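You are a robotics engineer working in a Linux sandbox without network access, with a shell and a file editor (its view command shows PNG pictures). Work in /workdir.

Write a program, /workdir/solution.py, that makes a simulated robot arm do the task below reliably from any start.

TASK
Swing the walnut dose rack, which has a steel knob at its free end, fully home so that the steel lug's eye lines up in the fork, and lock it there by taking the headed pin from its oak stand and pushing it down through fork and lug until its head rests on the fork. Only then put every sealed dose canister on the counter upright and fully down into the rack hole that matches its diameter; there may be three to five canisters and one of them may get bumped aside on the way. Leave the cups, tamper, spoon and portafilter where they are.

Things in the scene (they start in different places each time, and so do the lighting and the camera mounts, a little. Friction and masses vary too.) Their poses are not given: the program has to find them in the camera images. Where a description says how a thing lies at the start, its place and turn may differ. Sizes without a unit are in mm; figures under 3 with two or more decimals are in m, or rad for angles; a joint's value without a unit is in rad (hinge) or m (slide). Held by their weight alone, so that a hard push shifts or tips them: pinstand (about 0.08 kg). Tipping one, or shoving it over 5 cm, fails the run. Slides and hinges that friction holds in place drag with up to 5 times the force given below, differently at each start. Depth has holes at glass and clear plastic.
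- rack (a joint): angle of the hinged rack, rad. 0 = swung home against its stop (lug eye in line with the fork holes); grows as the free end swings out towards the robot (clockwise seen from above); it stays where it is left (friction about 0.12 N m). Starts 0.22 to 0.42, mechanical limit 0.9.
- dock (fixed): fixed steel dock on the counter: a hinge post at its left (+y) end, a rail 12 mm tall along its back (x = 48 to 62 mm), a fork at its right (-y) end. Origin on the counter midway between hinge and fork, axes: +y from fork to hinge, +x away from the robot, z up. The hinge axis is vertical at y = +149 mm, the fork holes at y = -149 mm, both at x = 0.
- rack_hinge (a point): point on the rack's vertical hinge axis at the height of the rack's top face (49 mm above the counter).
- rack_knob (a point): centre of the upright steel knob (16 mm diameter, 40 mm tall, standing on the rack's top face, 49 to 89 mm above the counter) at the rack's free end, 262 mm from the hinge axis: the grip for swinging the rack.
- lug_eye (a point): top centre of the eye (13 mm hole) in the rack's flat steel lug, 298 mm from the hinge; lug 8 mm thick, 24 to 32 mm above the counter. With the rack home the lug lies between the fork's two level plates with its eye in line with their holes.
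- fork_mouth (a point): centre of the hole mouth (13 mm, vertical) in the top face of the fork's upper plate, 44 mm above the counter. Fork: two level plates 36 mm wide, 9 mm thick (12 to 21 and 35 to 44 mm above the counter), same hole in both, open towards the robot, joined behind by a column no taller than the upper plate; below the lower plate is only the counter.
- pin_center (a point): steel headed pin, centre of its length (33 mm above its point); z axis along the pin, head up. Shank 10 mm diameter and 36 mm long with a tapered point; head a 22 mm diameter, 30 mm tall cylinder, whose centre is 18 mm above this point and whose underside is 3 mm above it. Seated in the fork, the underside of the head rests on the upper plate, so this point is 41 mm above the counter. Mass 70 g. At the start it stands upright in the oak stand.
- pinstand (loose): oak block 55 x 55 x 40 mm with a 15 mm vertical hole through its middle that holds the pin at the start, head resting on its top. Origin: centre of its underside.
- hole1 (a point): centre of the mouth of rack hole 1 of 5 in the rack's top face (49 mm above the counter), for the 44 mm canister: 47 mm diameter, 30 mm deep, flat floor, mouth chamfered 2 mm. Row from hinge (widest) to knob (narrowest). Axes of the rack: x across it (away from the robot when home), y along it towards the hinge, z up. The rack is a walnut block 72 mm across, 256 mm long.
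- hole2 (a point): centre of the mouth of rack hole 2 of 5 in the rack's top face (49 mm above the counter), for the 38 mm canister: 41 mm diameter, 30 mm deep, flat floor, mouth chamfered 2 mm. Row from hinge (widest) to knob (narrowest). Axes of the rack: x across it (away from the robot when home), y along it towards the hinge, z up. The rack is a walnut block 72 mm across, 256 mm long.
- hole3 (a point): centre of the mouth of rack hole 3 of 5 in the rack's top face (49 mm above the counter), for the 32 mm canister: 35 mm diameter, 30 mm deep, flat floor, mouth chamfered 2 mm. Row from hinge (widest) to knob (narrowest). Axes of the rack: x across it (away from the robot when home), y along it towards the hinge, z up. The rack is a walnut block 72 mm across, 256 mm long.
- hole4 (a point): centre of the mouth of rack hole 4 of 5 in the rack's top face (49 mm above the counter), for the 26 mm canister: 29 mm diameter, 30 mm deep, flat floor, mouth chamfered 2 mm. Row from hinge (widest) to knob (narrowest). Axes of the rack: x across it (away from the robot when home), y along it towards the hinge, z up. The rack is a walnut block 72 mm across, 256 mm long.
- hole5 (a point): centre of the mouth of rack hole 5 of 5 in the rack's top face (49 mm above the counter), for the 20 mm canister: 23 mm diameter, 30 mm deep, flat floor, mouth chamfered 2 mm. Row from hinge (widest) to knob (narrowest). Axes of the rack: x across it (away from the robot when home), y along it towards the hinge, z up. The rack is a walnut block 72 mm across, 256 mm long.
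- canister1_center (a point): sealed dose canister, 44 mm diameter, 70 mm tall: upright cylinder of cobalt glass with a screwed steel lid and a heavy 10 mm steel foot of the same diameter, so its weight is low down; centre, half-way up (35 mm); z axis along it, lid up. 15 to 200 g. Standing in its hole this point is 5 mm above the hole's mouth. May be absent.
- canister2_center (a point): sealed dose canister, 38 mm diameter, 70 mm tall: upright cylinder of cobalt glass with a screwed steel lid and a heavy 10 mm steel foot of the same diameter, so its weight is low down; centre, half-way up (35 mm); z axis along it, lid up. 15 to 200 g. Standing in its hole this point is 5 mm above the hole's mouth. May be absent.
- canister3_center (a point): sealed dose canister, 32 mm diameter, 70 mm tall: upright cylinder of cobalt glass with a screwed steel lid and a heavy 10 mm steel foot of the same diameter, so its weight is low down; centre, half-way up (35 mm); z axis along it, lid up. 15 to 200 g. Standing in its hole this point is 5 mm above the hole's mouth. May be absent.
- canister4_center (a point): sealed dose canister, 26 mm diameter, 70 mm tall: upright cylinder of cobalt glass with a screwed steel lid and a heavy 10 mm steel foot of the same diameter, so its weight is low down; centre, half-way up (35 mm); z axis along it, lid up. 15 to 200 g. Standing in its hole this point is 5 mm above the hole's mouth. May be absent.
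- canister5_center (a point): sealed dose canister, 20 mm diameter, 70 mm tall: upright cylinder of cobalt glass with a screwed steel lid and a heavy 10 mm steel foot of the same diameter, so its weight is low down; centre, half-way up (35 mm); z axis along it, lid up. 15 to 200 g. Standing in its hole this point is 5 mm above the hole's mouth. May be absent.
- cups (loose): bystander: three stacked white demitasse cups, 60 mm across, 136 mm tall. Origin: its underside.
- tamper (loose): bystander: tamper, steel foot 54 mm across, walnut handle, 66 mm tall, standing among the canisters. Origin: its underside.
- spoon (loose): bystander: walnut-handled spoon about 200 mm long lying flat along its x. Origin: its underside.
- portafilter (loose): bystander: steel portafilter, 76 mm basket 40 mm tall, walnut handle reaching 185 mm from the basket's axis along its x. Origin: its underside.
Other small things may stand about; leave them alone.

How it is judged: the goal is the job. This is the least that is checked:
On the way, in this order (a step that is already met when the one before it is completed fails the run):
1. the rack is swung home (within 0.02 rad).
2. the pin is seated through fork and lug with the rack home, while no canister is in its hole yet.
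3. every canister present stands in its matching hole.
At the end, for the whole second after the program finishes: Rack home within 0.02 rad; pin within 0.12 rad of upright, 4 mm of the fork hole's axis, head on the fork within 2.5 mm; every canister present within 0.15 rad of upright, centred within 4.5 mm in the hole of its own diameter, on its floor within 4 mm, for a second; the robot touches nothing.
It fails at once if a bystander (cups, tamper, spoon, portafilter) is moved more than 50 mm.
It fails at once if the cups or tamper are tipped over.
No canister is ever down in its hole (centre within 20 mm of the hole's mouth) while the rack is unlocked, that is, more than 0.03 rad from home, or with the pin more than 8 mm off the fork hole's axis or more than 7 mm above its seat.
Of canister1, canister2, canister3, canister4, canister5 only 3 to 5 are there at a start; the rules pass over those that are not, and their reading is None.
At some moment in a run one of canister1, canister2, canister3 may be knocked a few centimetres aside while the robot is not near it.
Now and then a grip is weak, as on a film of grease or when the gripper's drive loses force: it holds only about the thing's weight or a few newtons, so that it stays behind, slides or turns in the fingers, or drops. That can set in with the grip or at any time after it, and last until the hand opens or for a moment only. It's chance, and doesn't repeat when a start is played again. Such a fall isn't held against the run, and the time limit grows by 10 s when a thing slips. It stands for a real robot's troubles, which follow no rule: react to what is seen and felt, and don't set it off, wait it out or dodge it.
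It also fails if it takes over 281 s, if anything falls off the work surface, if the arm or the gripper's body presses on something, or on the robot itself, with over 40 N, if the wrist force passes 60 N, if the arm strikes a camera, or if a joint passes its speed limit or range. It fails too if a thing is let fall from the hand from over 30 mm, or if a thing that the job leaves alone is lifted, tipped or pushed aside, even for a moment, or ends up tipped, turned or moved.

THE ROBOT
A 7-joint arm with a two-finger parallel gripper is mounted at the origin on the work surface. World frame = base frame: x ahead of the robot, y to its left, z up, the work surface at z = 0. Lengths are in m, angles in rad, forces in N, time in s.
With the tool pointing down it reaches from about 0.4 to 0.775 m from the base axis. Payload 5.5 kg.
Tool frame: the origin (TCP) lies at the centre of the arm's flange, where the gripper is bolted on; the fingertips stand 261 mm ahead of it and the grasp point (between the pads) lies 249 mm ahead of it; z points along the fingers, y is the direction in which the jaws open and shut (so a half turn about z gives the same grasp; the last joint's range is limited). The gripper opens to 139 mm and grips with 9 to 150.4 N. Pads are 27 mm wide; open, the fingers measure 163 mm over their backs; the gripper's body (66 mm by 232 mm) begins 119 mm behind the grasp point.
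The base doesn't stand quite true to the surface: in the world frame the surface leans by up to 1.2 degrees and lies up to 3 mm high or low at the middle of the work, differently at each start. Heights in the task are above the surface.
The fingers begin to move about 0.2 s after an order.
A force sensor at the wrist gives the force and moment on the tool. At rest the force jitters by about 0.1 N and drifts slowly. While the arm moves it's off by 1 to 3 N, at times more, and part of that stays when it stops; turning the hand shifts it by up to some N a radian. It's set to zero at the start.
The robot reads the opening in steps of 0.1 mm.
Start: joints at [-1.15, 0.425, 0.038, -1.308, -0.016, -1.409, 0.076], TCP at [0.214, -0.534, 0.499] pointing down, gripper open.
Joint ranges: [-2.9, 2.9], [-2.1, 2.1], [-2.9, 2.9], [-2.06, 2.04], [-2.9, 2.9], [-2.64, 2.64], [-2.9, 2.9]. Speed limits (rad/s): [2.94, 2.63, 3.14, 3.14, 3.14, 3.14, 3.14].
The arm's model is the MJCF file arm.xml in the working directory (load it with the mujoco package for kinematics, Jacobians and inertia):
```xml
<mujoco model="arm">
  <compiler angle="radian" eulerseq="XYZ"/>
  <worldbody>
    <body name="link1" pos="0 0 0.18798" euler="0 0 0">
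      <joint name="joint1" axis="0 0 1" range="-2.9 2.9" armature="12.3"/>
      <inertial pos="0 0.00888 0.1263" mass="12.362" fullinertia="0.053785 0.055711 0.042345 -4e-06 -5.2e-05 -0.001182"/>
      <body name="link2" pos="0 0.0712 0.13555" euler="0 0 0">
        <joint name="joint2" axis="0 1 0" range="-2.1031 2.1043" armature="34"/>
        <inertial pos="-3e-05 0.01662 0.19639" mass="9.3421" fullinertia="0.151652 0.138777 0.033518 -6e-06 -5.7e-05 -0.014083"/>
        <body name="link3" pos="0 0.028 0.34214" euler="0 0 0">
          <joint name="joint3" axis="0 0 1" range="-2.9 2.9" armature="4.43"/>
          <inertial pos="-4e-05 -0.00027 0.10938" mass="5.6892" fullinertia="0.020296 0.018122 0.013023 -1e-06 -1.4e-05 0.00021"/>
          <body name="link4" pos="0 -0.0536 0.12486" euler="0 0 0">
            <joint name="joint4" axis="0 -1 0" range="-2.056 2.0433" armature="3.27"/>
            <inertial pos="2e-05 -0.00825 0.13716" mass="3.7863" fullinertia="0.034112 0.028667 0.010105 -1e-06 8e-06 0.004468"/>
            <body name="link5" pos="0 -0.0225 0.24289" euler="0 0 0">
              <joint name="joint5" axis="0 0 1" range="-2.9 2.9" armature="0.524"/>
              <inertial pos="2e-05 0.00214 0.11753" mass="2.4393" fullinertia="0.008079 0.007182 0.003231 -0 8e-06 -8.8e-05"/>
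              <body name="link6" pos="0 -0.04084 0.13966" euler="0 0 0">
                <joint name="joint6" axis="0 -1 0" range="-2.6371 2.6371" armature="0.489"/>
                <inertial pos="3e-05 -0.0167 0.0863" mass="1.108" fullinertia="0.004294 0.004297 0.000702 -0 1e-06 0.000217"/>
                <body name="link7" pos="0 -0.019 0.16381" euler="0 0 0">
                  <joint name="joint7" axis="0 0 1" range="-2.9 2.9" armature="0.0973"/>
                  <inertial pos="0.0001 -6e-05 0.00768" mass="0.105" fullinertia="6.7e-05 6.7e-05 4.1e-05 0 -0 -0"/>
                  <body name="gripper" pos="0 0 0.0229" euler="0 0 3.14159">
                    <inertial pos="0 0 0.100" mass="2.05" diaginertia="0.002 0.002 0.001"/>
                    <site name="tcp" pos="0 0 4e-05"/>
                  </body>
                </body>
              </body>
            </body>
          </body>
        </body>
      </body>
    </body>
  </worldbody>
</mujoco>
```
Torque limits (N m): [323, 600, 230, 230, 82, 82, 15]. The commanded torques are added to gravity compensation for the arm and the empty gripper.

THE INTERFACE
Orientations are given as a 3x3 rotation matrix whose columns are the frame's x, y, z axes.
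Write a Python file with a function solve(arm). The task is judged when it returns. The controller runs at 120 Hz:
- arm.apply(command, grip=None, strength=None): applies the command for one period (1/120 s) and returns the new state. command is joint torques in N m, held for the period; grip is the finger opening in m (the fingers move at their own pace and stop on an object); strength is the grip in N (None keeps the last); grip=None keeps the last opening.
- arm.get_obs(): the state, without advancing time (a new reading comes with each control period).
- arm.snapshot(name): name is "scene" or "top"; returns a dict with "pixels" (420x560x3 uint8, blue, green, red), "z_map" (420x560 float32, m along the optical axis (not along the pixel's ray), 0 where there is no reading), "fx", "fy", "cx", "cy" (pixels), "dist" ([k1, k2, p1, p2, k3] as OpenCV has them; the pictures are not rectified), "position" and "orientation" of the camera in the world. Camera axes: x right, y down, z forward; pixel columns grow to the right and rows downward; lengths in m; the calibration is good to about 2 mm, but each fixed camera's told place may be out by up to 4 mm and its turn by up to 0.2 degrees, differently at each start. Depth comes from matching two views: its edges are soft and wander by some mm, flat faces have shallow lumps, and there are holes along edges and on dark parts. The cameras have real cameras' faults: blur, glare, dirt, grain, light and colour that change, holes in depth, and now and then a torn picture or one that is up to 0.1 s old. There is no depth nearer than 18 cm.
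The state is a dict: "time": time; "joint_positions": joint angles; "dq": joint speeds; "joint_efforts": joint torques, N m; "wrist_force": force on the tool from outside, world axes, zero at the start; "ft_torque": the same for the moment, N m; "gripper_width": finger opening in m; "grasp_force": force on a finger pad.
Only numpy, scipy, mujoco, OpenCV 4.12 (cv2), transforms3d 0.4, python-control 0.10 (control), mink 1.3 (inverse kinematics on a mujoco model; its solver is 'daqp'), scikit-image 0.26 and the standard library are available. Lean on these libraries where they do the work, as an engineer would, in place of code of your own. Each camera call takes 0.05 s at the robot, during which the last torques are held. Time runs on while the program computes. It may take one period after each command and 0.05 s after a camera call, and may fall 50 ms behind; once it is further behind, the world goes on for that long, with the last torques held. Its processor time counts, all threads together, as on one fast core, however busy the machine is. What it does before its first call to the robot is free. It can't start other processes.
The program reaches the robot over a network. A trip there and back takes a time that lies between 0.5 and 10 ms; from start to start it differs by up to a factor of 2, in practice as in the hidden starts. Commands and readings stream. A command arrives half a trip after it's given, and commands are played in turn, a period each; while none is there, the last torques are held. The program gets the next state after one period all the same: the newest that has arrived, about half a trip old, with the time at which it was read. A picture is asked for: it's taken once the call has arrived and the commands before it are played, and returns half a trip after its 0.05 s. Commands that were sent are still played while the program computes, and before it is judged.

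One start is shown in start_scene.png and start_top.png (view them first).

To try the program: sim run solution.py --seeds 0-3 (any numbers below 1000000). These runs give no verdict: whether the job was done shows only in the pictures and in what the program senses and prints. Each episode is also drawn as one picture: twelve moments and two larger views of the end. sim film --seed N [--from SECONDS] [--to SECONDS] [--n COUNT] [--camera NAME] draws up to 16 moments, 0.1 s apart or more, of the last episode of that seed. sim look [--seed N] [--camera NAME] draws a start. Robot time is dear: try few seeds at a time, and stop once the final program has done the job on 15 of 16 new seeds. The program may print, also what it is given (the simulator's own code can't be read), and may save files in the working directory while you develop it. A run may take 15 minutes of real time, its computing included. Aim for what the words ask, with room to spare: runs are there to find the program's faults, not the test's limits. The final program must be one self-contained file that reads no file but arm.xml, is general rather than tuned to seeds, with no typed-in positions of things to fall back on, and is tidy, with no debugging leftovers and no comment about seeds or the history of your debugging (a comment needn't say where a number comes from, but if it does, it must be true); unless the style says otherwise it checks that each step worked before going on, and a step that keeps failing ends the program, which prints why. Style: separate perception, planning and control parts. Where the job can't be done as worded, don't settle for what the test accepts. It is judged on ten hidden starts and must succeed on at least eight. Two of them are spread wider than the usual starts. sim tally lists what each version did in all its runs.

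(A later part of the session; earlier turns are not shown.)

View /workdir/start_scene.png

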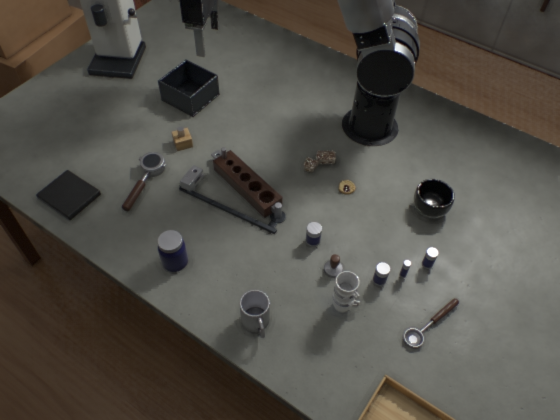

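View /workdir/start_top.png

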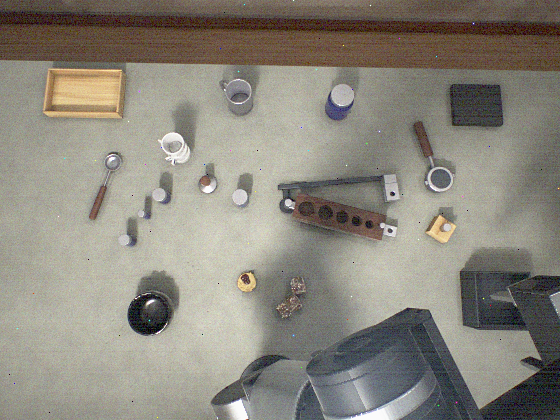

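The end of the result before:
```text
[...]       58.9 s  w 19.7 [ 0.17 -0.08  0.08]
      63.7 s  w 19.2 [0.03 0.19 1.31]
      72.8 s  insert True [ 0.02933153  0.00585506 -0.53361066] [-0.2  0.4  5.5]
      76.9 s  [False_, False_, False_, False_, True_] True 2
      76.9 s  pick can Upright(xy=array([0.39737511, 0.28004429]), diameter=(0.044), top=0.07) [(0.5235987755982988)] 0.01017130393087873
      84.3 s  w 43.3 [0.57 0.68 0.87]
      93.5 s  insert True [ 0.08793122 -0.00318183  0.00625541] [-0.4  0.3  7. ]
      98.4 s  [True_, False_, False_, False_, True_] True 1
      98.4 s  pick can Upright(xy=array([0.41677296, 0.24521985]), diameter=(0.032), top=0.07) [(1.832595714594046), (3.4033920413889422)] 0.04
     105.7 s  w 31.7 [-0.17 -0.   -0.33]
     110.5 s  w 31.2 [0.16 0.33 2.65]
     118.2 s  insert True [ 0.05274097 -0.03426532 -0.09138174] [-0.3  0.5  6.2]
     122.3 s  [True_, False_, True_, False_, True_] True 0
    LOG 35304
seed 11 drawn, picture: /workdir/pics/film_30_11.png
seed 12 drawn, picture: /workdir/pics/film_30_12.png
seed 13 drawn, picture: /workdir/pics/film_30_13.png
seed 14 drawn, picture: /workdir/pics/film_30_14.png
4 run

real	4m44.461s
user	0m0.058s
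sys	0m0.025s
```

```bash
cd /workdir; python dev/pl.py 13 5 9; cp data/p.png data/p1.png; python dev/pl.py 12 161 174; cp data/p.png data/p2.png
cat > dev/lk.py <<'E'
import pickle,glob,sys
exec(''.join(open(f).read() for f in sorted(glob.glob('src/*.py'))))
def bursts(seed):
    S=sum((pickle.load(open(f,'rb')) for f in sorted(glob.glob(f'data/run{seed}/S*.pkl'))),[]);B=[]
    for t,n,r in S:
        if B and B[-1][:2]==(t,n):B[-1][2].append(r)
        else:B.append((t,n,[r]))
    return B
def setup(B):
    f=counter_frame(B[0][2][:3]);top=View(B[0][2],f);r=fit_rack(top,search_rack(top));r.home=fit_home(top,r)
    sh=r.point(.15)-fit_rack(View(B[1][2],f),r).point(.15);r.angle=r.home
    return f,r,sh
def pic(v,s=2):
    hc=cv2.applyColorMap(np.clip((v.height+.01)/.11*255,0,255).astype(np.uint8),cv2.COLORMAP_TURBO)
    return np.hstack([cv2.resize(a[80:320,70:490],None,fx=s,fy=s,interpolation=cv2.INTER_CUBIC) for a in (v.colour.astype(np.uint8),hc)])
if __name__=='__main__':
    B=bursts(sys.argv[1]);f,r,sh=setup(B);o=[]
    for T in sys.argv[2:]:
        k=min((k for k in range(len(B)) if B[k][1]=='top'),key=lambda k:abs(B[k][0]-float(T)))
        V=[View(B[k][2],f),View(B[k+1][2],f,sh)];o+=[pic(V[0]),pic(V[1])]
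        for xy in find_peaks(V[0],r):
            u,m=fit_cylinder(V[0],xy,.07)
            if m<.02:print(xy,u,m,brownness(V,u))
    cv2.imwrite('data/g.png',np.vstack(o))
E
python dev/lk.py 14 51
```

View /workdir/data/p1.png

View /workdir/data/p2.png

View /workdir/data/g.png

```text
[ 0.212 -0.532] Upright(xy=array([ 0.21210747, -0.53311967]), diameter=np.float64(0.03290632494471543), top=0.07) 0.019922883943850313 -0.1883012
[0.392 0.276] Upright(xy=array([0.40877616, 0.28701684]), diameter=np.float64(0.06791643230900792), top=0.07) 0.01580802386731104 -0.073896214
[0.414 0.242] Upright(xy=array([0.41484908, 0.24759544]), diameter=np.float64(0.03299843034008712), top=0.07) 0.010898674370866177 -0.37509692
[0.582 0.318] Upright(xy=array([0.58403199, 0.32018152]), diameter=np.float64(0.021246153700311608), top=0.07) 0.003471055877951729 -0.26484585
[0.176 0.376] Upright(xy=array([0.17890687, 0.37107007]), diameter=np.float64(0.028115103848863014), top=0.07) 0.019996407119437933 -0.5829413
[0.546 0.256] Upright(xy=array([0.54552349, 0.25536763]), diameter=np.float64(0.02664238279551538), top=0.07) 0.008556944870970971 0.26611838
[ 0.558 -0.44 ] Upright(xy=array([ 0.56590456, -0.43640361]), diameter=np.float64(0.03821734928948505), top=0.07) 0.018979534033078265 -0.17457697
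[ 0.582 -0.402] Upright(xy=array([ 0.58672257, -0.41561347]), diameter=np.float64(0.02826955641034191), top=0.07) 0.018856898637895872 -0.1265738
```

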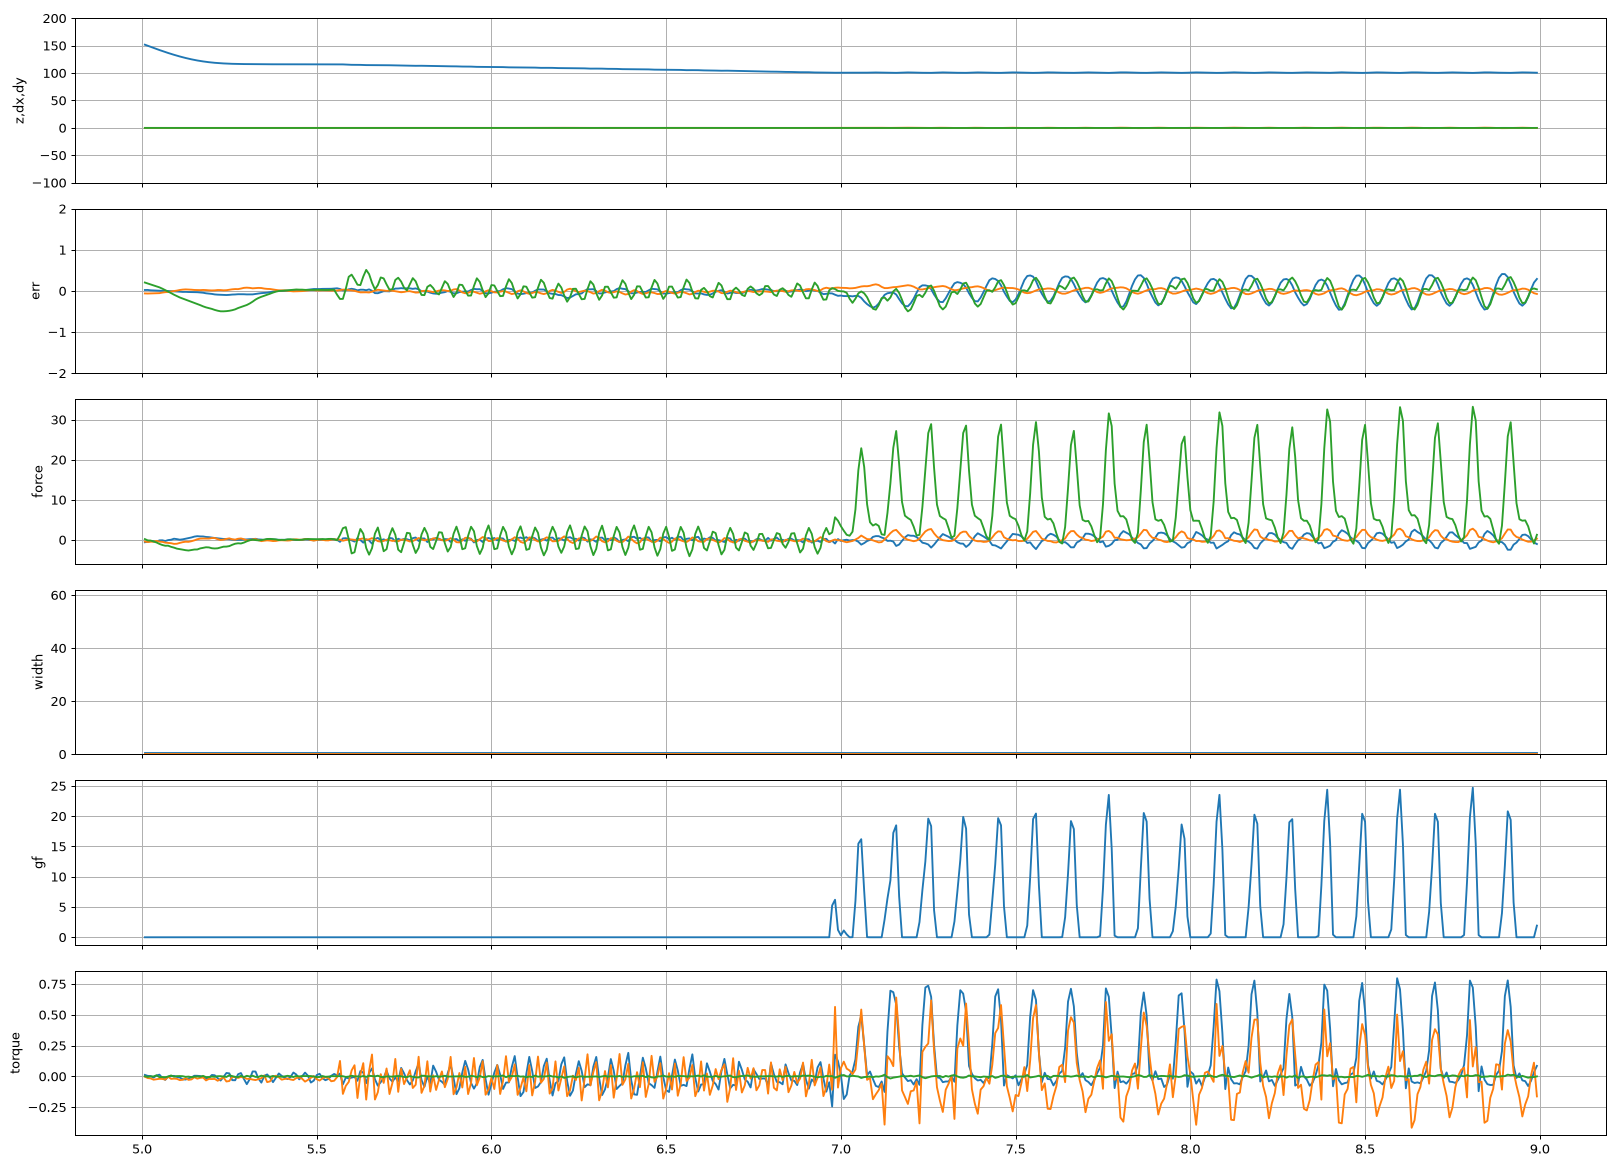

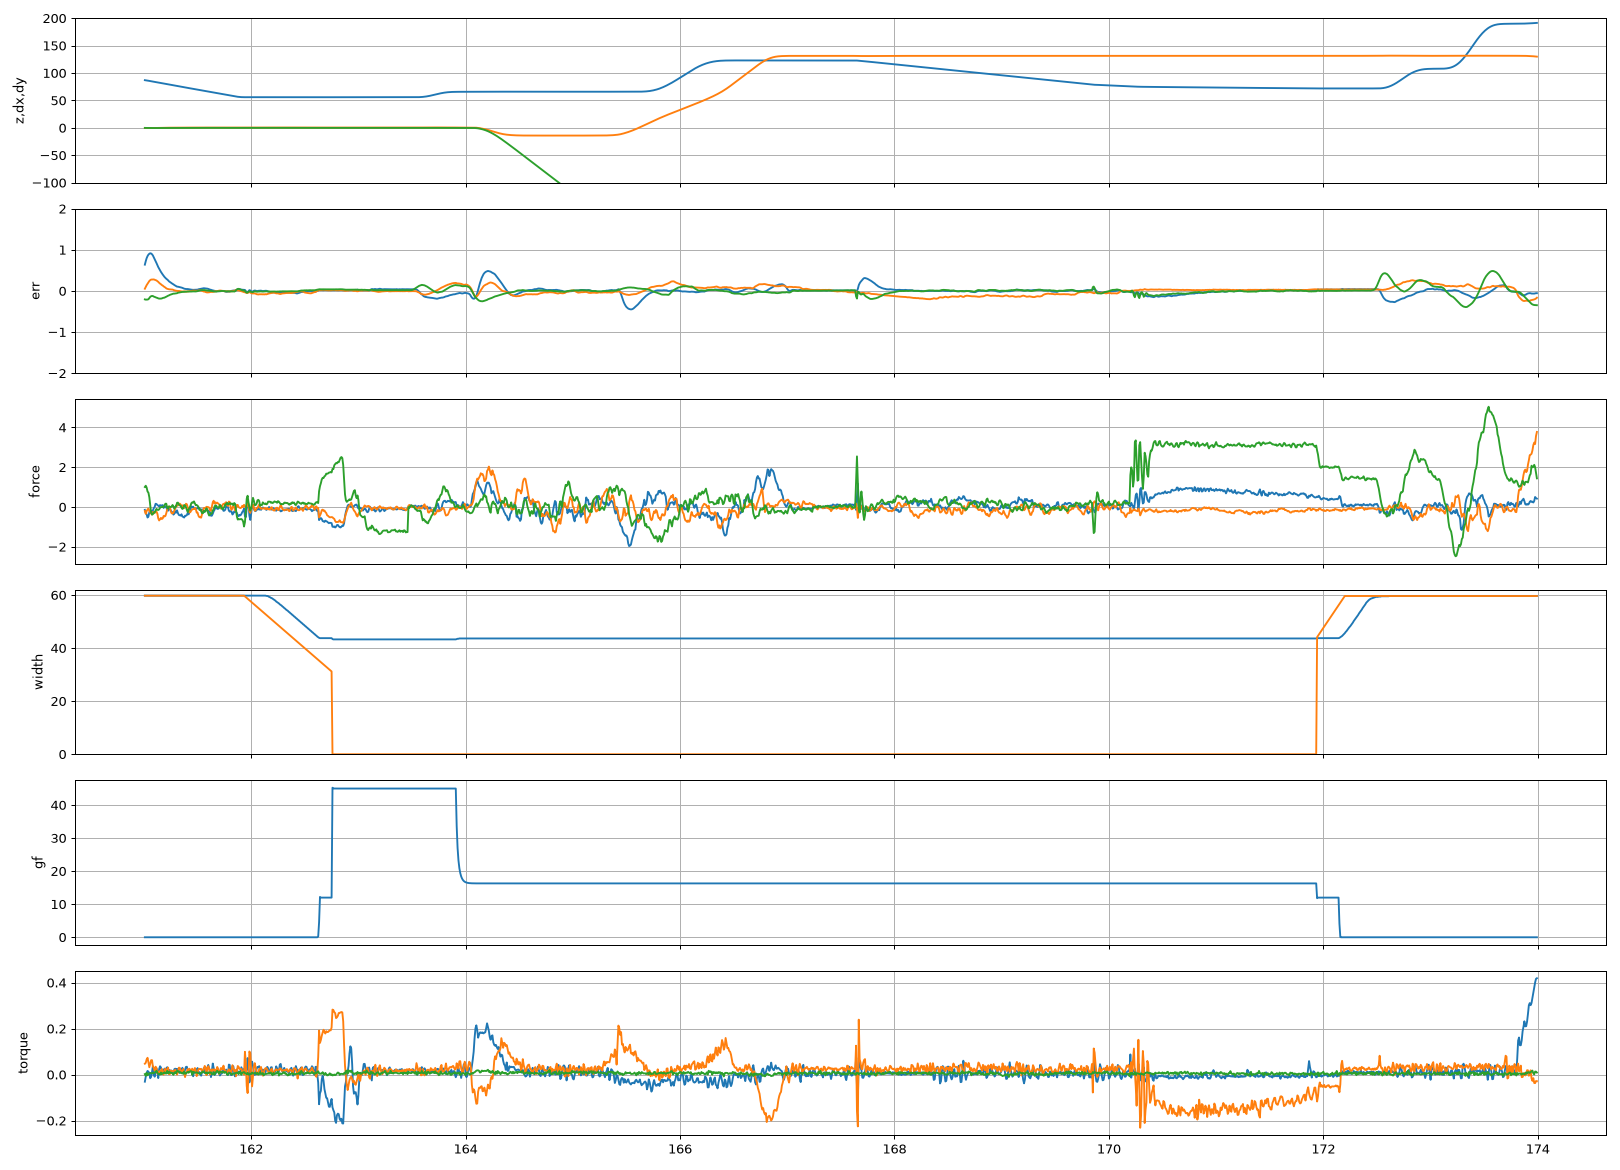

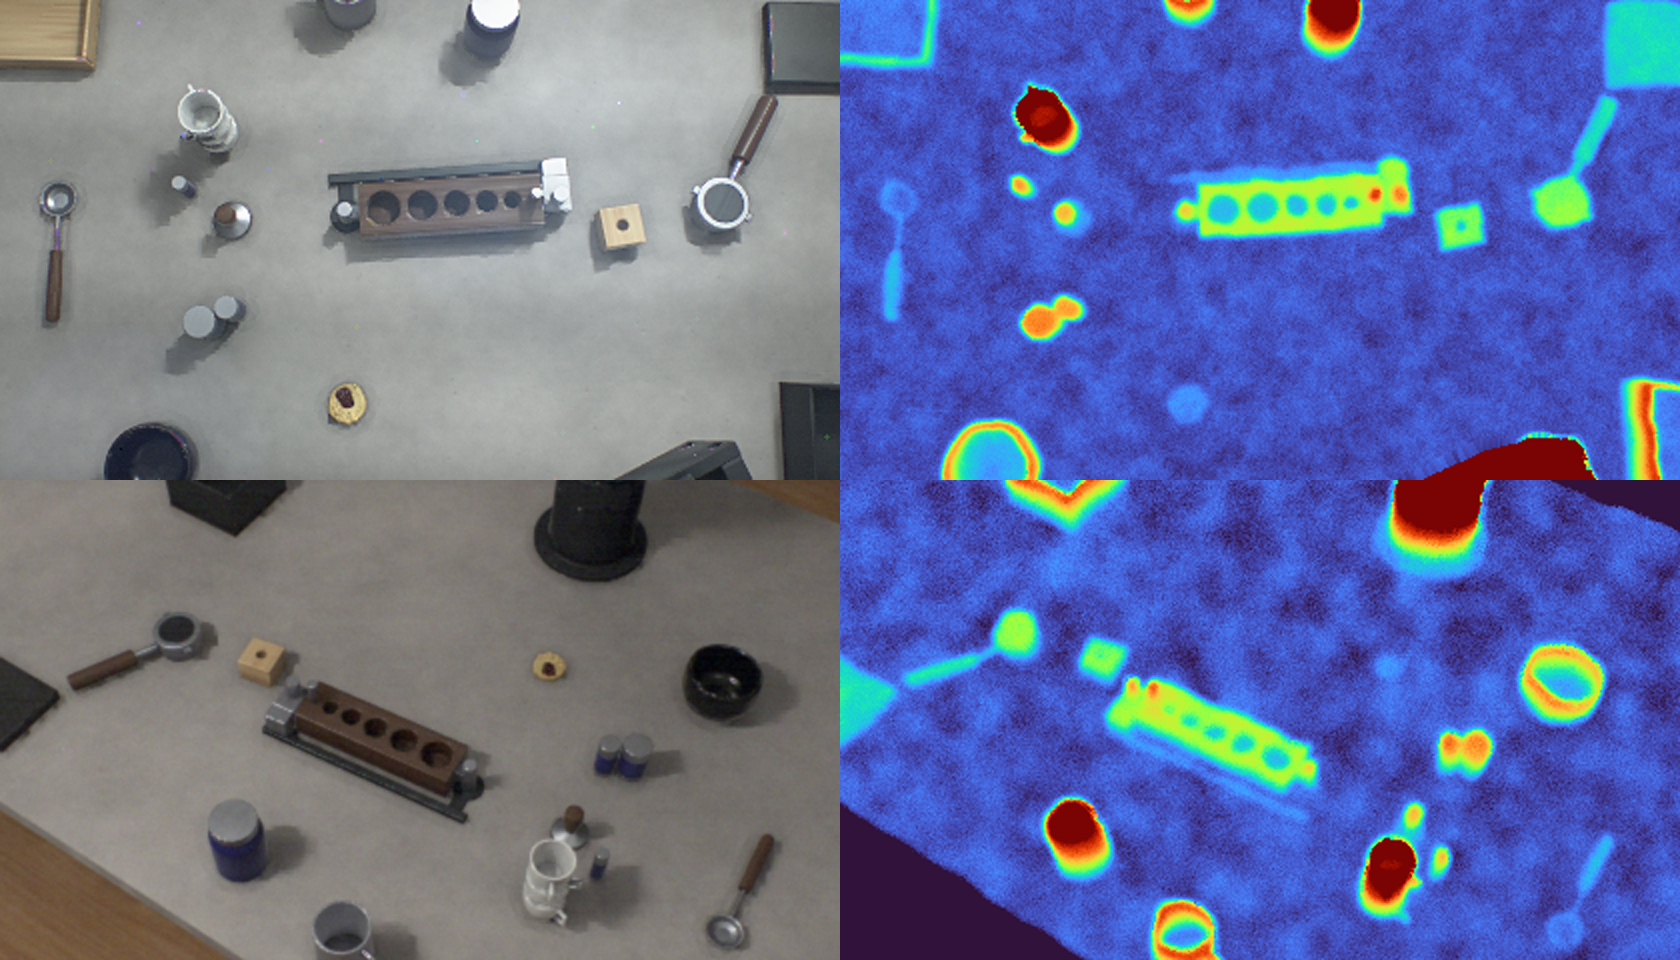

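```bash
cd /workdir; python dev/pl.py 11 104 118
```

View /workdir/data/p.png

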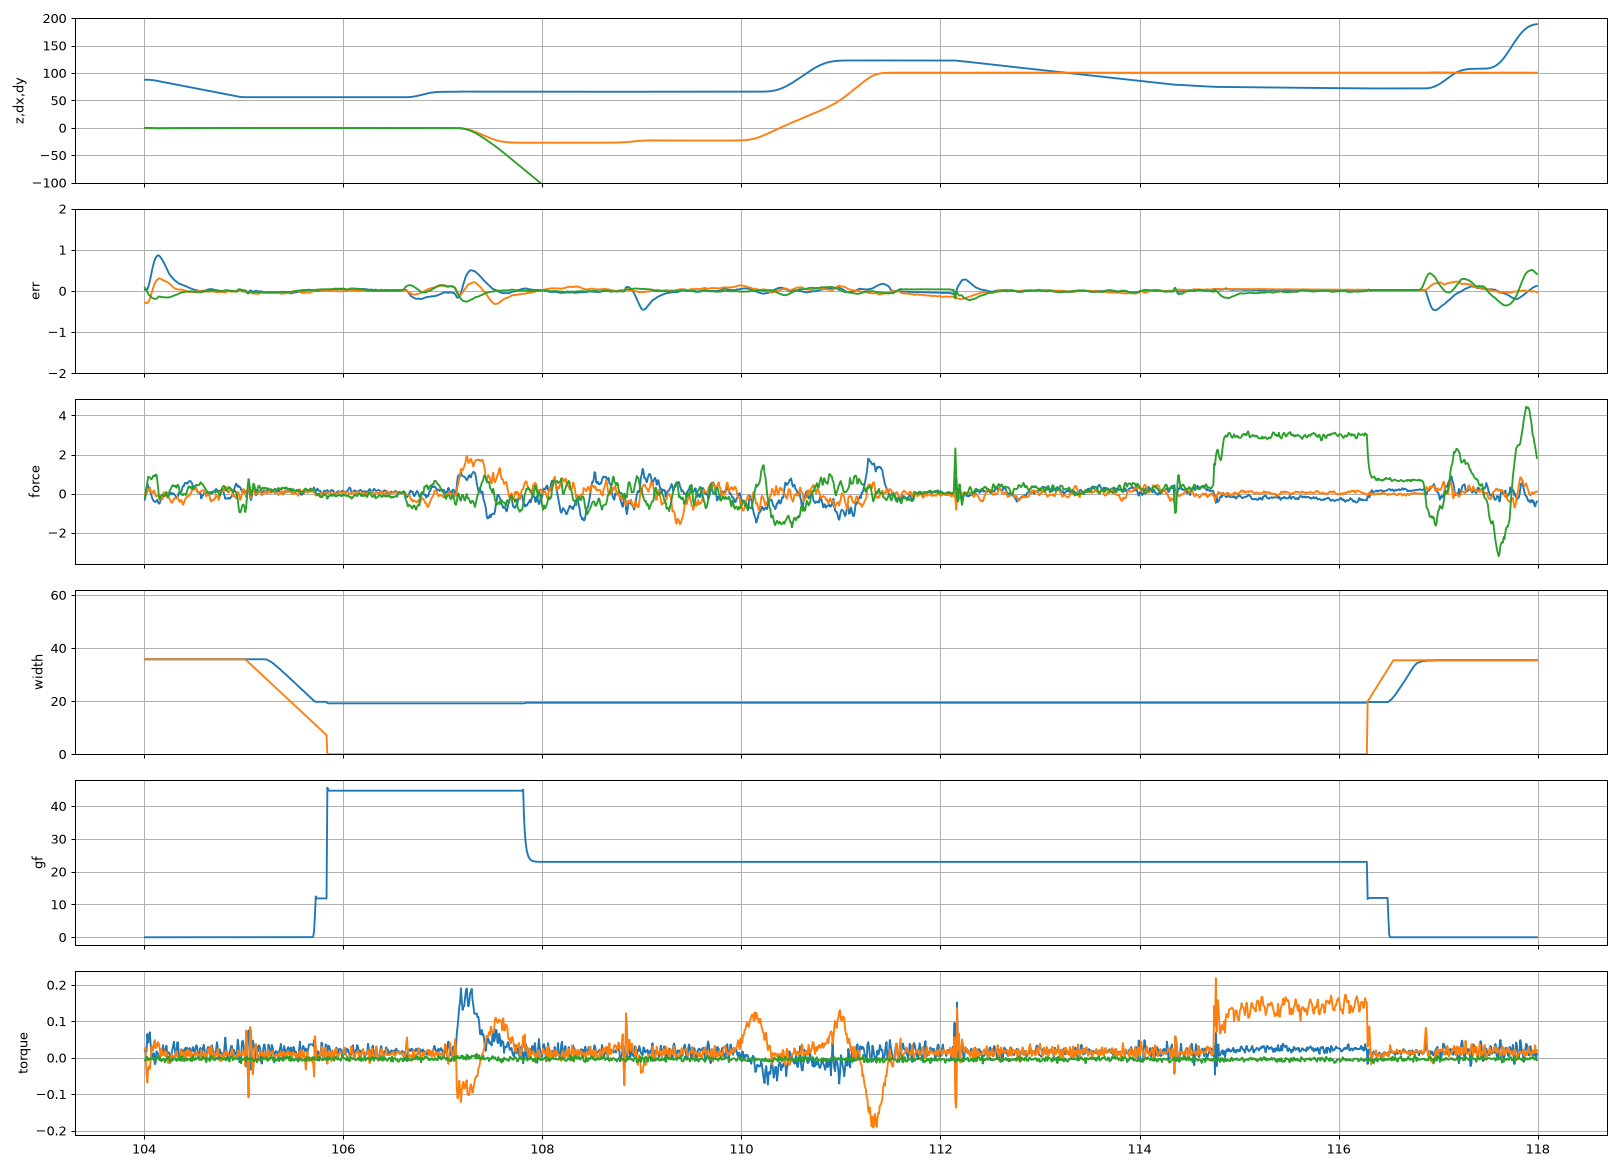

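```bash
cd /workdir; python - <<'E'
p='src/d_ctl.py';s=open(p).read()
s=s.replace('''        self.data = mujoco.MjData(self.model)
''','''        self.model.site("tcp").pos[2] += GRASP_OFFSET
        self.model.opt.gravity[:] = 0
        self.data = mujoco.MjData(self.model)
''').replace("        self.model.opt.gravity[:] = 0\n        mujoco.mj_inv","        mujoco.mj_inv")
s=s.replace("orientation_cost=0.4","orientation_cost=0.1")
s=s.replace('''        rotation = self.frame.rotation @ hand_rotation(pose)
        flange = self.frame.rotation @ pose[:3] + self.frame.origin - GRASP_OFFSET * rotation[:, 2]
        self.hand.set_target(mink.SE3.from_rotation_and_translation(mink.SO3.from_matrix(rotation), flange))
''','''        self.hand.set_target(mink.SE3.from_rotation_and_translation(
            mink.SO3.from_matrix(self.frame.rotation @ hand_rotation(pose)),
            self.frame.rotation @ pose[:3] + self.frame.origin))
''')
s=s.replace('''        rotation = self.data.site_xmat[0].reshape(3, 3)
        point = self.data.site_xpos[0] + GRASP_OFFSET * rotation[:, 2] - self.frame.origin
        jaws = self.frame.rotation.T @ rotation[:, 1]
        return np.r_[self.frame.rotation.T @ point, np.arctan2(jaws[1], jaws[0]), 0.0]
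''','''        site = self.data.site("tcp")
        jaws = self.frame.rotation.T @ site.xmat.reshape(3, 3)[:, 1]
        point = self.frame.rotation.T @ (site.xpos - self.frame.origin)
        return np.r_[point, np.arctan2(jaws[1], jaws[0]), 0.0]
''').replace('"""Pose of a hand that points down."""','"""The hand\'s pose, leaving out its tilt."""')
s=s.replace("cost=[0, 0, 0.01, 0","cost=[0, 0, 0.005, 0").replace("damping=1e-6","damping=1e-7")
a=s.index("        for u in np.cumsum(pace)");b=s.index("    def follow")
s=s[:a]+'''        pace /= pace.sum()
        for u, step in zip(np.cumsum(pace), pace):
            self.step(path(u))
            if stop and stop():
                for braking in u + step * np.cumsum(np.linspace(0.9, 0, 10)):
                    self.step(path(min(braking, 1.0)))
                return False
        return True

'''+s[b:]
a=s.index("    def press(");b=s.index("    def open(")
s=s[:a]+'''    def press(self, lowest, push, speed, slow_below=np.inf, give=0.0):
        """Descend until pushing with `push`, yielding sideways by `give` m/s per N.

        Returns whether something bore the push before the grasp point came down to `lowest`.
        """
        velocity, borne = np.zeros(3), 0
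        deadline = self.time + 6 + (self.target[2] - lowest) / min(speed, 0.01)
        while self.target[2] > lowest and self.time < deadline and borne < 15:
            force = self.force
            side = np.linalg.norm(force[:2])
            sideways = give * force[:2] * np.clip(side - 0.8, 0, 5) / max(side, 0.8)
            down = speed if self.target[2] > slow_below else min(speed, 0.01)
            if force[2] > 1.5:
                down = np.clip(0.006 * (1 - force[2] / push), 0, down)
            velocity[:2] += 0.15 * (sideways - velocity[:2])
            velocity[2] = max(-down, velocity[2] - 0.06 * PERIOD)
            self.step(self.target + PERIOD * np.r_[velocity, 0, 0])
            borne = borne + 1 if force[2] > 0.8 * push else 0
        return borne >= 15

'''+s[b:]
s=s.replace('''    @property
    def force(self):''','''    @property
    def grip_is_weak(self):
        return self.state["grasp_force"] < 0.75 * self.strength

    @property
    def force(self):''')
s=s.replace("def nearest_yaw(self, xy, yaw, period=np.pi):","def nearest_yaw(self, xy, yaw, limit=2.3):").replace("period / 2) % period - period / 2 + period *","np.pi / 2) % np.pi - np.pi / 2 + np.pi *").replace("np.abs(wrist) - 2.3, 0))]","np.abs(wrist) - limit, 0))]")
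open(p,'w').write(s)

p='src/b_perc.py';s=open(p).read()
a=s.index("def fit_cylinder");b=s.index("def sharpen")
s=s[:a]+'''def fit_cylinder(view, xy, top, base=0.0):
    """Fit an upright cylinder to the depth picture above `base`. Returns it and the misfit."""
    window = view.window(xy, 0.045, top)
    crossings, seen = view.crossings(window, top, base), np.maximum(view.height[window] - base, 0)

    def model(x, pixels):
        inside = 0.5 + 0.5 * np.tanh((x[2] / 2 - np.linalg.norm(pixels - x[:2], axis=-1)) / 0.004)
        return (top - base) * np.maximum.accumulate(inside).mean(0)

    def residual(x, pixels, heights):
        """Neighbours may rise above the model, so that counts for little once it is large."""
        error = model(x, pixels) - heights
        return np.where(error > 0, error, 0.012 * np.tanh(error / 0.012))

    x = np.r_[xy, 0.024]
    for _ in range(3):
        near = np.linalg.norm(crossings - x[:2], axis=-1).min(0) < x[2] / 2 + 0.01
        if not near.any():
            return Upright(x[:2], x[2], top), np.inf
        pixels, heights = crossings[:, near], seen[near]
        x = optimize.least_squares(residual, x, args=(pixels, heights), x_scale=0.01, xtol=1e-3, max_nfev=8).x
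    body = model(x, pixels) > 0.25 * (top - base)
    misfit = np.sqrt(np.mean((model(x, pixels) - heights)[body] ** 2)) if body.any() else np.inf
    return Upright(x[:2], x[2], top), misfit


'''+s[b:]
open(p,'w').write(s)
E
cat > dev/t4.py <<'E'
import sys;sys.path.insert(0,'dev')
from lk import *
import time
k=Kinematics()
for z in (.02,.056,.19):
  o=[]
  for r in (.36,.38,.39,.40,.41,.42,.43,.77,.79,.8,.82):
    q=np.array([0,.5,0,-1.4,0,-1.2,0.]);p=hand_pose([r,0],z,-np.pi/2)
    for i in range(200):q=q+np.clip(k.towards(q,p)-q,-.05,.05)
    e=k.pose(q);o.append((r,round(1e3*np.linalg.norm(e[:3]-p[:3]),1),round(np.degrees(np.arccos(min(1,-k.data.site_xmat[0][8]))),1)))
  print(z,[tuple(map(float,x)) for x in o])
acc=[];rej=[]
def rep(V,r,tag):
    t=time.process_time();s=survey(V,r);t=time.process_time()-t
    o=[]
    for xy in find_peaks(V[0],r):
        u,m=fit_cylinder(V[0],xy,.07)
        if m<.016 and .013<u.diameter:o.append('%.0f/%.1f/%.2f'%(u.diameter*1e3,m*1e3,brownness(V,u)))
    print(tag,[round(c.diameter*1e3) for c in s.canisters],s.pin is not None,' '.join(o),'%.2f'%t)
for i in range(20):
    d=pickle.load(open(f'data/cap{i}.pkl','rb'));B=[(0,0,d['top']),(0,0,d['scene'])];f,r,sh=setup(B);r=fit_rack(View(d['top'],f),search_rack(View(d['top'],f)));r.home=fit_home(View(d['top'],f),r)
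    rep([View(d['top'][:5],f),View(d['scene'][:5],f,sh)],r,i)
for sd in (11,12,14):
    B=bursts(sd);f,r,sh=setup(B)
    for k in range(2,len(B)):
        if B[k][1]=='top':rep([View(B[k][2],f),View(B[k+1][2],f,sh)],r,(sd,int(B[k][0])))
E
OMP_NUM_THREADS=1 python dev/t4.py
```

```text
0.02 [(0.36, 0.0, 0.0), (0.38, 0.0, 0.0), (0.39, 0.0, 0.0), (0.4, 0.0, 0.0), (0.41, 0.0, 0.0), (0.42, 0.0, 0.0), (0.43, 0.0, 0.0), (0.77, 0.0, 0.0), (0.79, 0.0, 0.0), (0.8, 0.0, 0.0), (0.82, 0.0, 0.0)]
0.056 [(0.36, 0.0, 0.0), (0.38, 0.0, 0.0), (0.39, 0.0, 0.0), (0.4, 0.0, 0.0), (0.41, 0.0, 0.0), (0.42, 0.0, 0.0), (0.43, 0.0, 0.0), (0.77, 0.0, 0.0), (0.79, 0.0, 0.0), (0.8, 0.0, 0.0), (0.82, 0.0, 0.0)]
0.19 [(0.36, 0.0, 0.0), (0.38, 0.0, 0.0), (0.39, 0.0, 0.0), (0.4, 0.0, 0.0), (0.41, 0.0, 0.0), (0.42, 0.0, 0.0), (0.43, 0.0, 0.0), (0.77, 0.0, 0.0), (0.79, 0.0, 0.0), (0.8, 15.4, 2.4), (0.82, 131.2, 25.4)]
0 [32, 38, 44, 26, 20] True 23/13.8/-0.17 31/2.9/-0.08 37/3.5/-0.23 43/5.8/-0.20 23/3.7/-0.24 30/9.1/0.10 18/6.1/-0.29 15/15.1/-0.29 15/15.5/-0.19 23/6.4/0.22 13/12.4/-0.10 0.59
1 [44, 38, 32, 20] True 43/2.7/-0.07 35/7.0/-0.26 28/5.0/-0.21 27/8.8/0.14 18/2.6/-0.27 17/14.6/-0.22 15/15.9/-0.40 24/6.3/0.20 13/13.8/-0.12 0.58
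2 [32, 44, 38, 26, 20] True 30/5.2/-0.29 42/5.0/-0.30 35/5.1/-0.31 27/4.5/-0.36 30/8.9/0.40 19/4.0/-0.30 17/15.2/0.08 23/7.4/0.37 18/15.7/-0.11 14/13.5/-0.08 0.57
3 [44, 26, 32] True 23/13.6/-0.11 40/7.3/-0.31 25/8.2/-0.36 30/5.5/-0.36 28/9.8/0.14 14/15.8/-0.17 22/7.6/0.43 16/15.5/-0.04 0.40
4 [44, 32, 38, 26, 20] True 22/13.8/-0.16 45/3.6/-0.21 34/5.3/-0.22 35/4.3/-0.24 24/5.1/-0.19 29/9.9/0.08 21/15.1/-0.11 18/3.7/-0.20 25/6.8/0.17 15/13.6/-0.09 0.54
5 [38, 26, 20] True 36/5.9/-0.28 24/3.5/-0.27 29/9.0/0.08 17/15.8/-0.34 18/3.1/-0.23 25/5.8/0.19 16/15.0/-0.16 14/13.1/-0.15 0.57
6 [38, 32, 20] True 25/14.4/-0.29 38/3.3/-0.21 31/3.4/-0.21 28/9.4/0.06 18/14.2/-0.24 25/6.6/0.16 18/3.2/-0.23 16/15.2/-0.31 15/13.4/-0.16 0.79
7 [44, 38, 26, 20] True 40/4.6/-0.34 36/5.4/-0.36 23/7.4/-0.36 26/9.7/0.14 20/5.1/-0.45 17/14.8/-0.26 23/6.7/0.53 13/14.4/-0.16 14/14.5/-0.28 0.85
8 [32, 38, 20] True 31/3.9/-0.31 37/4.1/-0.22 28/9.0/0.02 18/7.5/-0.31 26/6.7/0.57 14/14.3/0.02 14/13.2/-0.07 0.80
9 [44, 38, 32, 26, 20] True 43/3.9/-0.20 38/5.3/-0.24 31/4.3/-0.27 29/9.4/0.15 24/3.9/-0.09 25/6.7/0.22 16/14.3/-0.25 19/6.1/-0.11 16/15.3/-0.23 16/14.8/-0.19 15/13.6/-0.18 14/14.9/-0.19 1.19
10 [38, 26, 32, 20] True 24/15.7/-0.19 29/9.2/0.11 36/3.7/-0.30 25/4.9/-0.26 33/4.6/-0.28 18/15.9/-0.43 19/6.0/-0.30 26/5.8/0.29 16/15.5/-0.13 17/15.1/-0.15 17/14.5/-0.02 13/14.1/-0.16 0.67
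11 [32, 44, 20] True 26/14.7/-0.23 33/4.3/-0.18 41/4.6/-0.19 27/9.4/0.17 19/3.7/-0.16 26/5.9/0.08 16/15.9/-0.14 17/16.0/-0.12 14/13.1/-0.12 0.51
12 [44, 38, 32, 26, 20] True 44/5.3/-0.17 38/4.2/-0.26 30/6.1/-0.15 23/3.5/-0.15 28/9.2/0.08 16/16.0/-0.21 18/15.2/-0.18 25/5.9/0.19 17/2.8/-0.26 17/15.3/-0.08 16/15.5/-0.13 16/13.8/-0.13 0.71
13 [32, 38, 20] True 32/5.4/-0.26 36/5.0/-0.21 27/10.2/0.11 18/15.0/-0.17 19/3.7/-0.29 25/6.6/0.22 16/14.6/-0.22 0.48
14 [44, 32, 20] True 45/4.4/-0.35 30/7.2/-0.35 28/9.2/0.09 21/3.9/-0.25 17/15.4/-0.25 24/8.1/0.24 14/13.0/-0.11 0.64
15 [38, 26, 20] True 35/4.2/-0.21 28/9.0/0.14 25/5.2/-0.26 17/15.0/-0.35 20/3.6/-0.19 17/15.1/-0.10 22/9.5/0.48 16/14.8/-0.18 13/13.9/-0.10 0.69
16 [44, 32, 26] True 42/3.7/-0.23 29/10.2/-0.01 32/7.1/-0.25 19/14.9/-0.25 24/5.3/-0.14 23/9.3/0.22 17/15.7/-0.27 18/15.6/-0.24 14/12.8/-0.08 0.82
17 [44, 32, 26, 20] True 43/4.7/-0.21 30/6.2/-0.27 24/3.0/-0.11 27/10.0/0.09 18/3.8/-0.24 16/15.0/-0.27 26/5.7/0.29 14/15.6/-0.10 0.74
18 [44, 32, 26] True 21/15.7/-0.23 44/4.6/-0.17 32/4.5/-0.15 27/10.6/0.13 23/5.2/-0.20 17/15.1/-0.15 24/9.9/0.17 16/15.5/-0.13 0.61
19 [38, 44, 32, 26, 20] True 36/4.9/-0.26 42/3.3/-0.22 29/9.8/0.13 29/5.7/-0.25 25/3.7/-0.25 18/14.7/-0.21 18/2.5/-0.03 19/14.1/-0.19 26/7.2/0.44 18/15.6/-0.05 16/14.5/-0.12 13/12.3/-0.05 1.03
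(11, 30) [44, 32, 20] True 26/14.5/-0.20 40/3.6/-0.19 30/6.4/-0.01 28/9.6/0.17 19/15.7/-0.23 26/5.1/0.08 20/3.7/-0.16 17/15.3/-0.12 0.75
(11, 52) [44, 32, 20] False 25/14.9/-0.17 41/3.9/-0.19 30/6.6/-0.01 19/15.5/-0.20 19/4.2/-0.15 25/5.6/0.07 18/15.6/-0.12 0.74
(11, 74) [32, 20] False 24/15.3/-0.20 30/5.8/-0.04 19/16.0/-0.29 20/3.9/-0.18 26/5.6/0.12 17/15.7/-0.09 0.54
(11, 93) [20] False 25/14.6/-0.17 20/3.7/-0.16 26/5.9/0.13 17/15.8/-0.11 17/14.9/-0.10 0.53
(11, 119) [] False 25/15.1/-0.15 17/15.4/-0.14 26/6.4/0.14 17/15.5/-0.12 18/15.2/-0.10 0.76
(12, 29) [44, 38, 32, 26, 20] True 40/8.3/-0.16 39/3.4/-0.26 32/4.6/-0.15 23/3.4/-0.14 28/8.5/0.09 25/5.8/0.19 18/3.7/-0.26 18/15.7/-0.08 16/15.2/-0.13 17/15.9/-0.08 14/13.1/-0.12 1.23
(12, 53) [38, 44, 32, 26, 20] False 39/4.3/-0.26 39/7.7/-0.15 32/4.4/-0.15 23/4.2/-0.14 18/3.4/-0.27 26/5.6/0.18 19/15.3/-0.08 13/12.7/-0.10 0.82
(12, 76) [44, 38, 26, 20] False 26/15.9/-0.21 40/8.2/-0.17 40/3.8/-0.26 22/3.8/-0.14 18/3.2/-0.26 18/15.0/-0.21 25/5.6/0.18 14/12.1/-0.09 1.01
(12, 100) [38, 44, 20] False 39/3.4/-0.25 41/6.9/-0.15 18/3.3/-0.26 25/6.2/0.18 16/12.6/-0.10 0.52
(12, 125) [44, 20] False 38/10.7/-0.16 17/15.3/-0.16 25/6.1/0.18 18/3.7/-0.27 18/14.8/-0.11 13/12.3/-0.13 0.68
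(12, 150) [44] False 39/10.8/-0.15 25/6.0/0.18 15/14.9/-0.15 17/16.0/-0.08 14/12.8/-0.15 15/13.8/-0.14 0.82
(12, 175) [] False 16/15.9/-0.22 26/5.7/0.18 14/12.7/-0.14 0.76
(14, 29) [44, 32, 20] True 45/3.9/-0.36 28/7.6/-0.34 22/3.0/-0.20 27/9.8/0.08 23/8.3/0.30 0.49
(14, 51) [44, 32, 20] False 45/7.8/-0.36 31/9.3/-0.38 21/3.4/-0.27 16/14.9/-0.25 16/15.3/-0.23 25/7.0/0.27 14/13.0/-0.15 1.14
(14, 76) [44, 32] False 45/7.6/-0.33 45/7.6/-0.33 32/8.4/-0.39 17/15.9/-0.24 23/7.8/0.35 15/12.5/-0.09 0.70
(14, 97) [32] False 31/4.9/-0.37 23/7.9/0.31 15/15.4/-0.03 13/12.4/-0.08 0.63
(14, 121) [] False 16/15.3/-0.22 15/15.9/-0.33 24/7.2/0.31 13/13.9/-0.13 0.72
```

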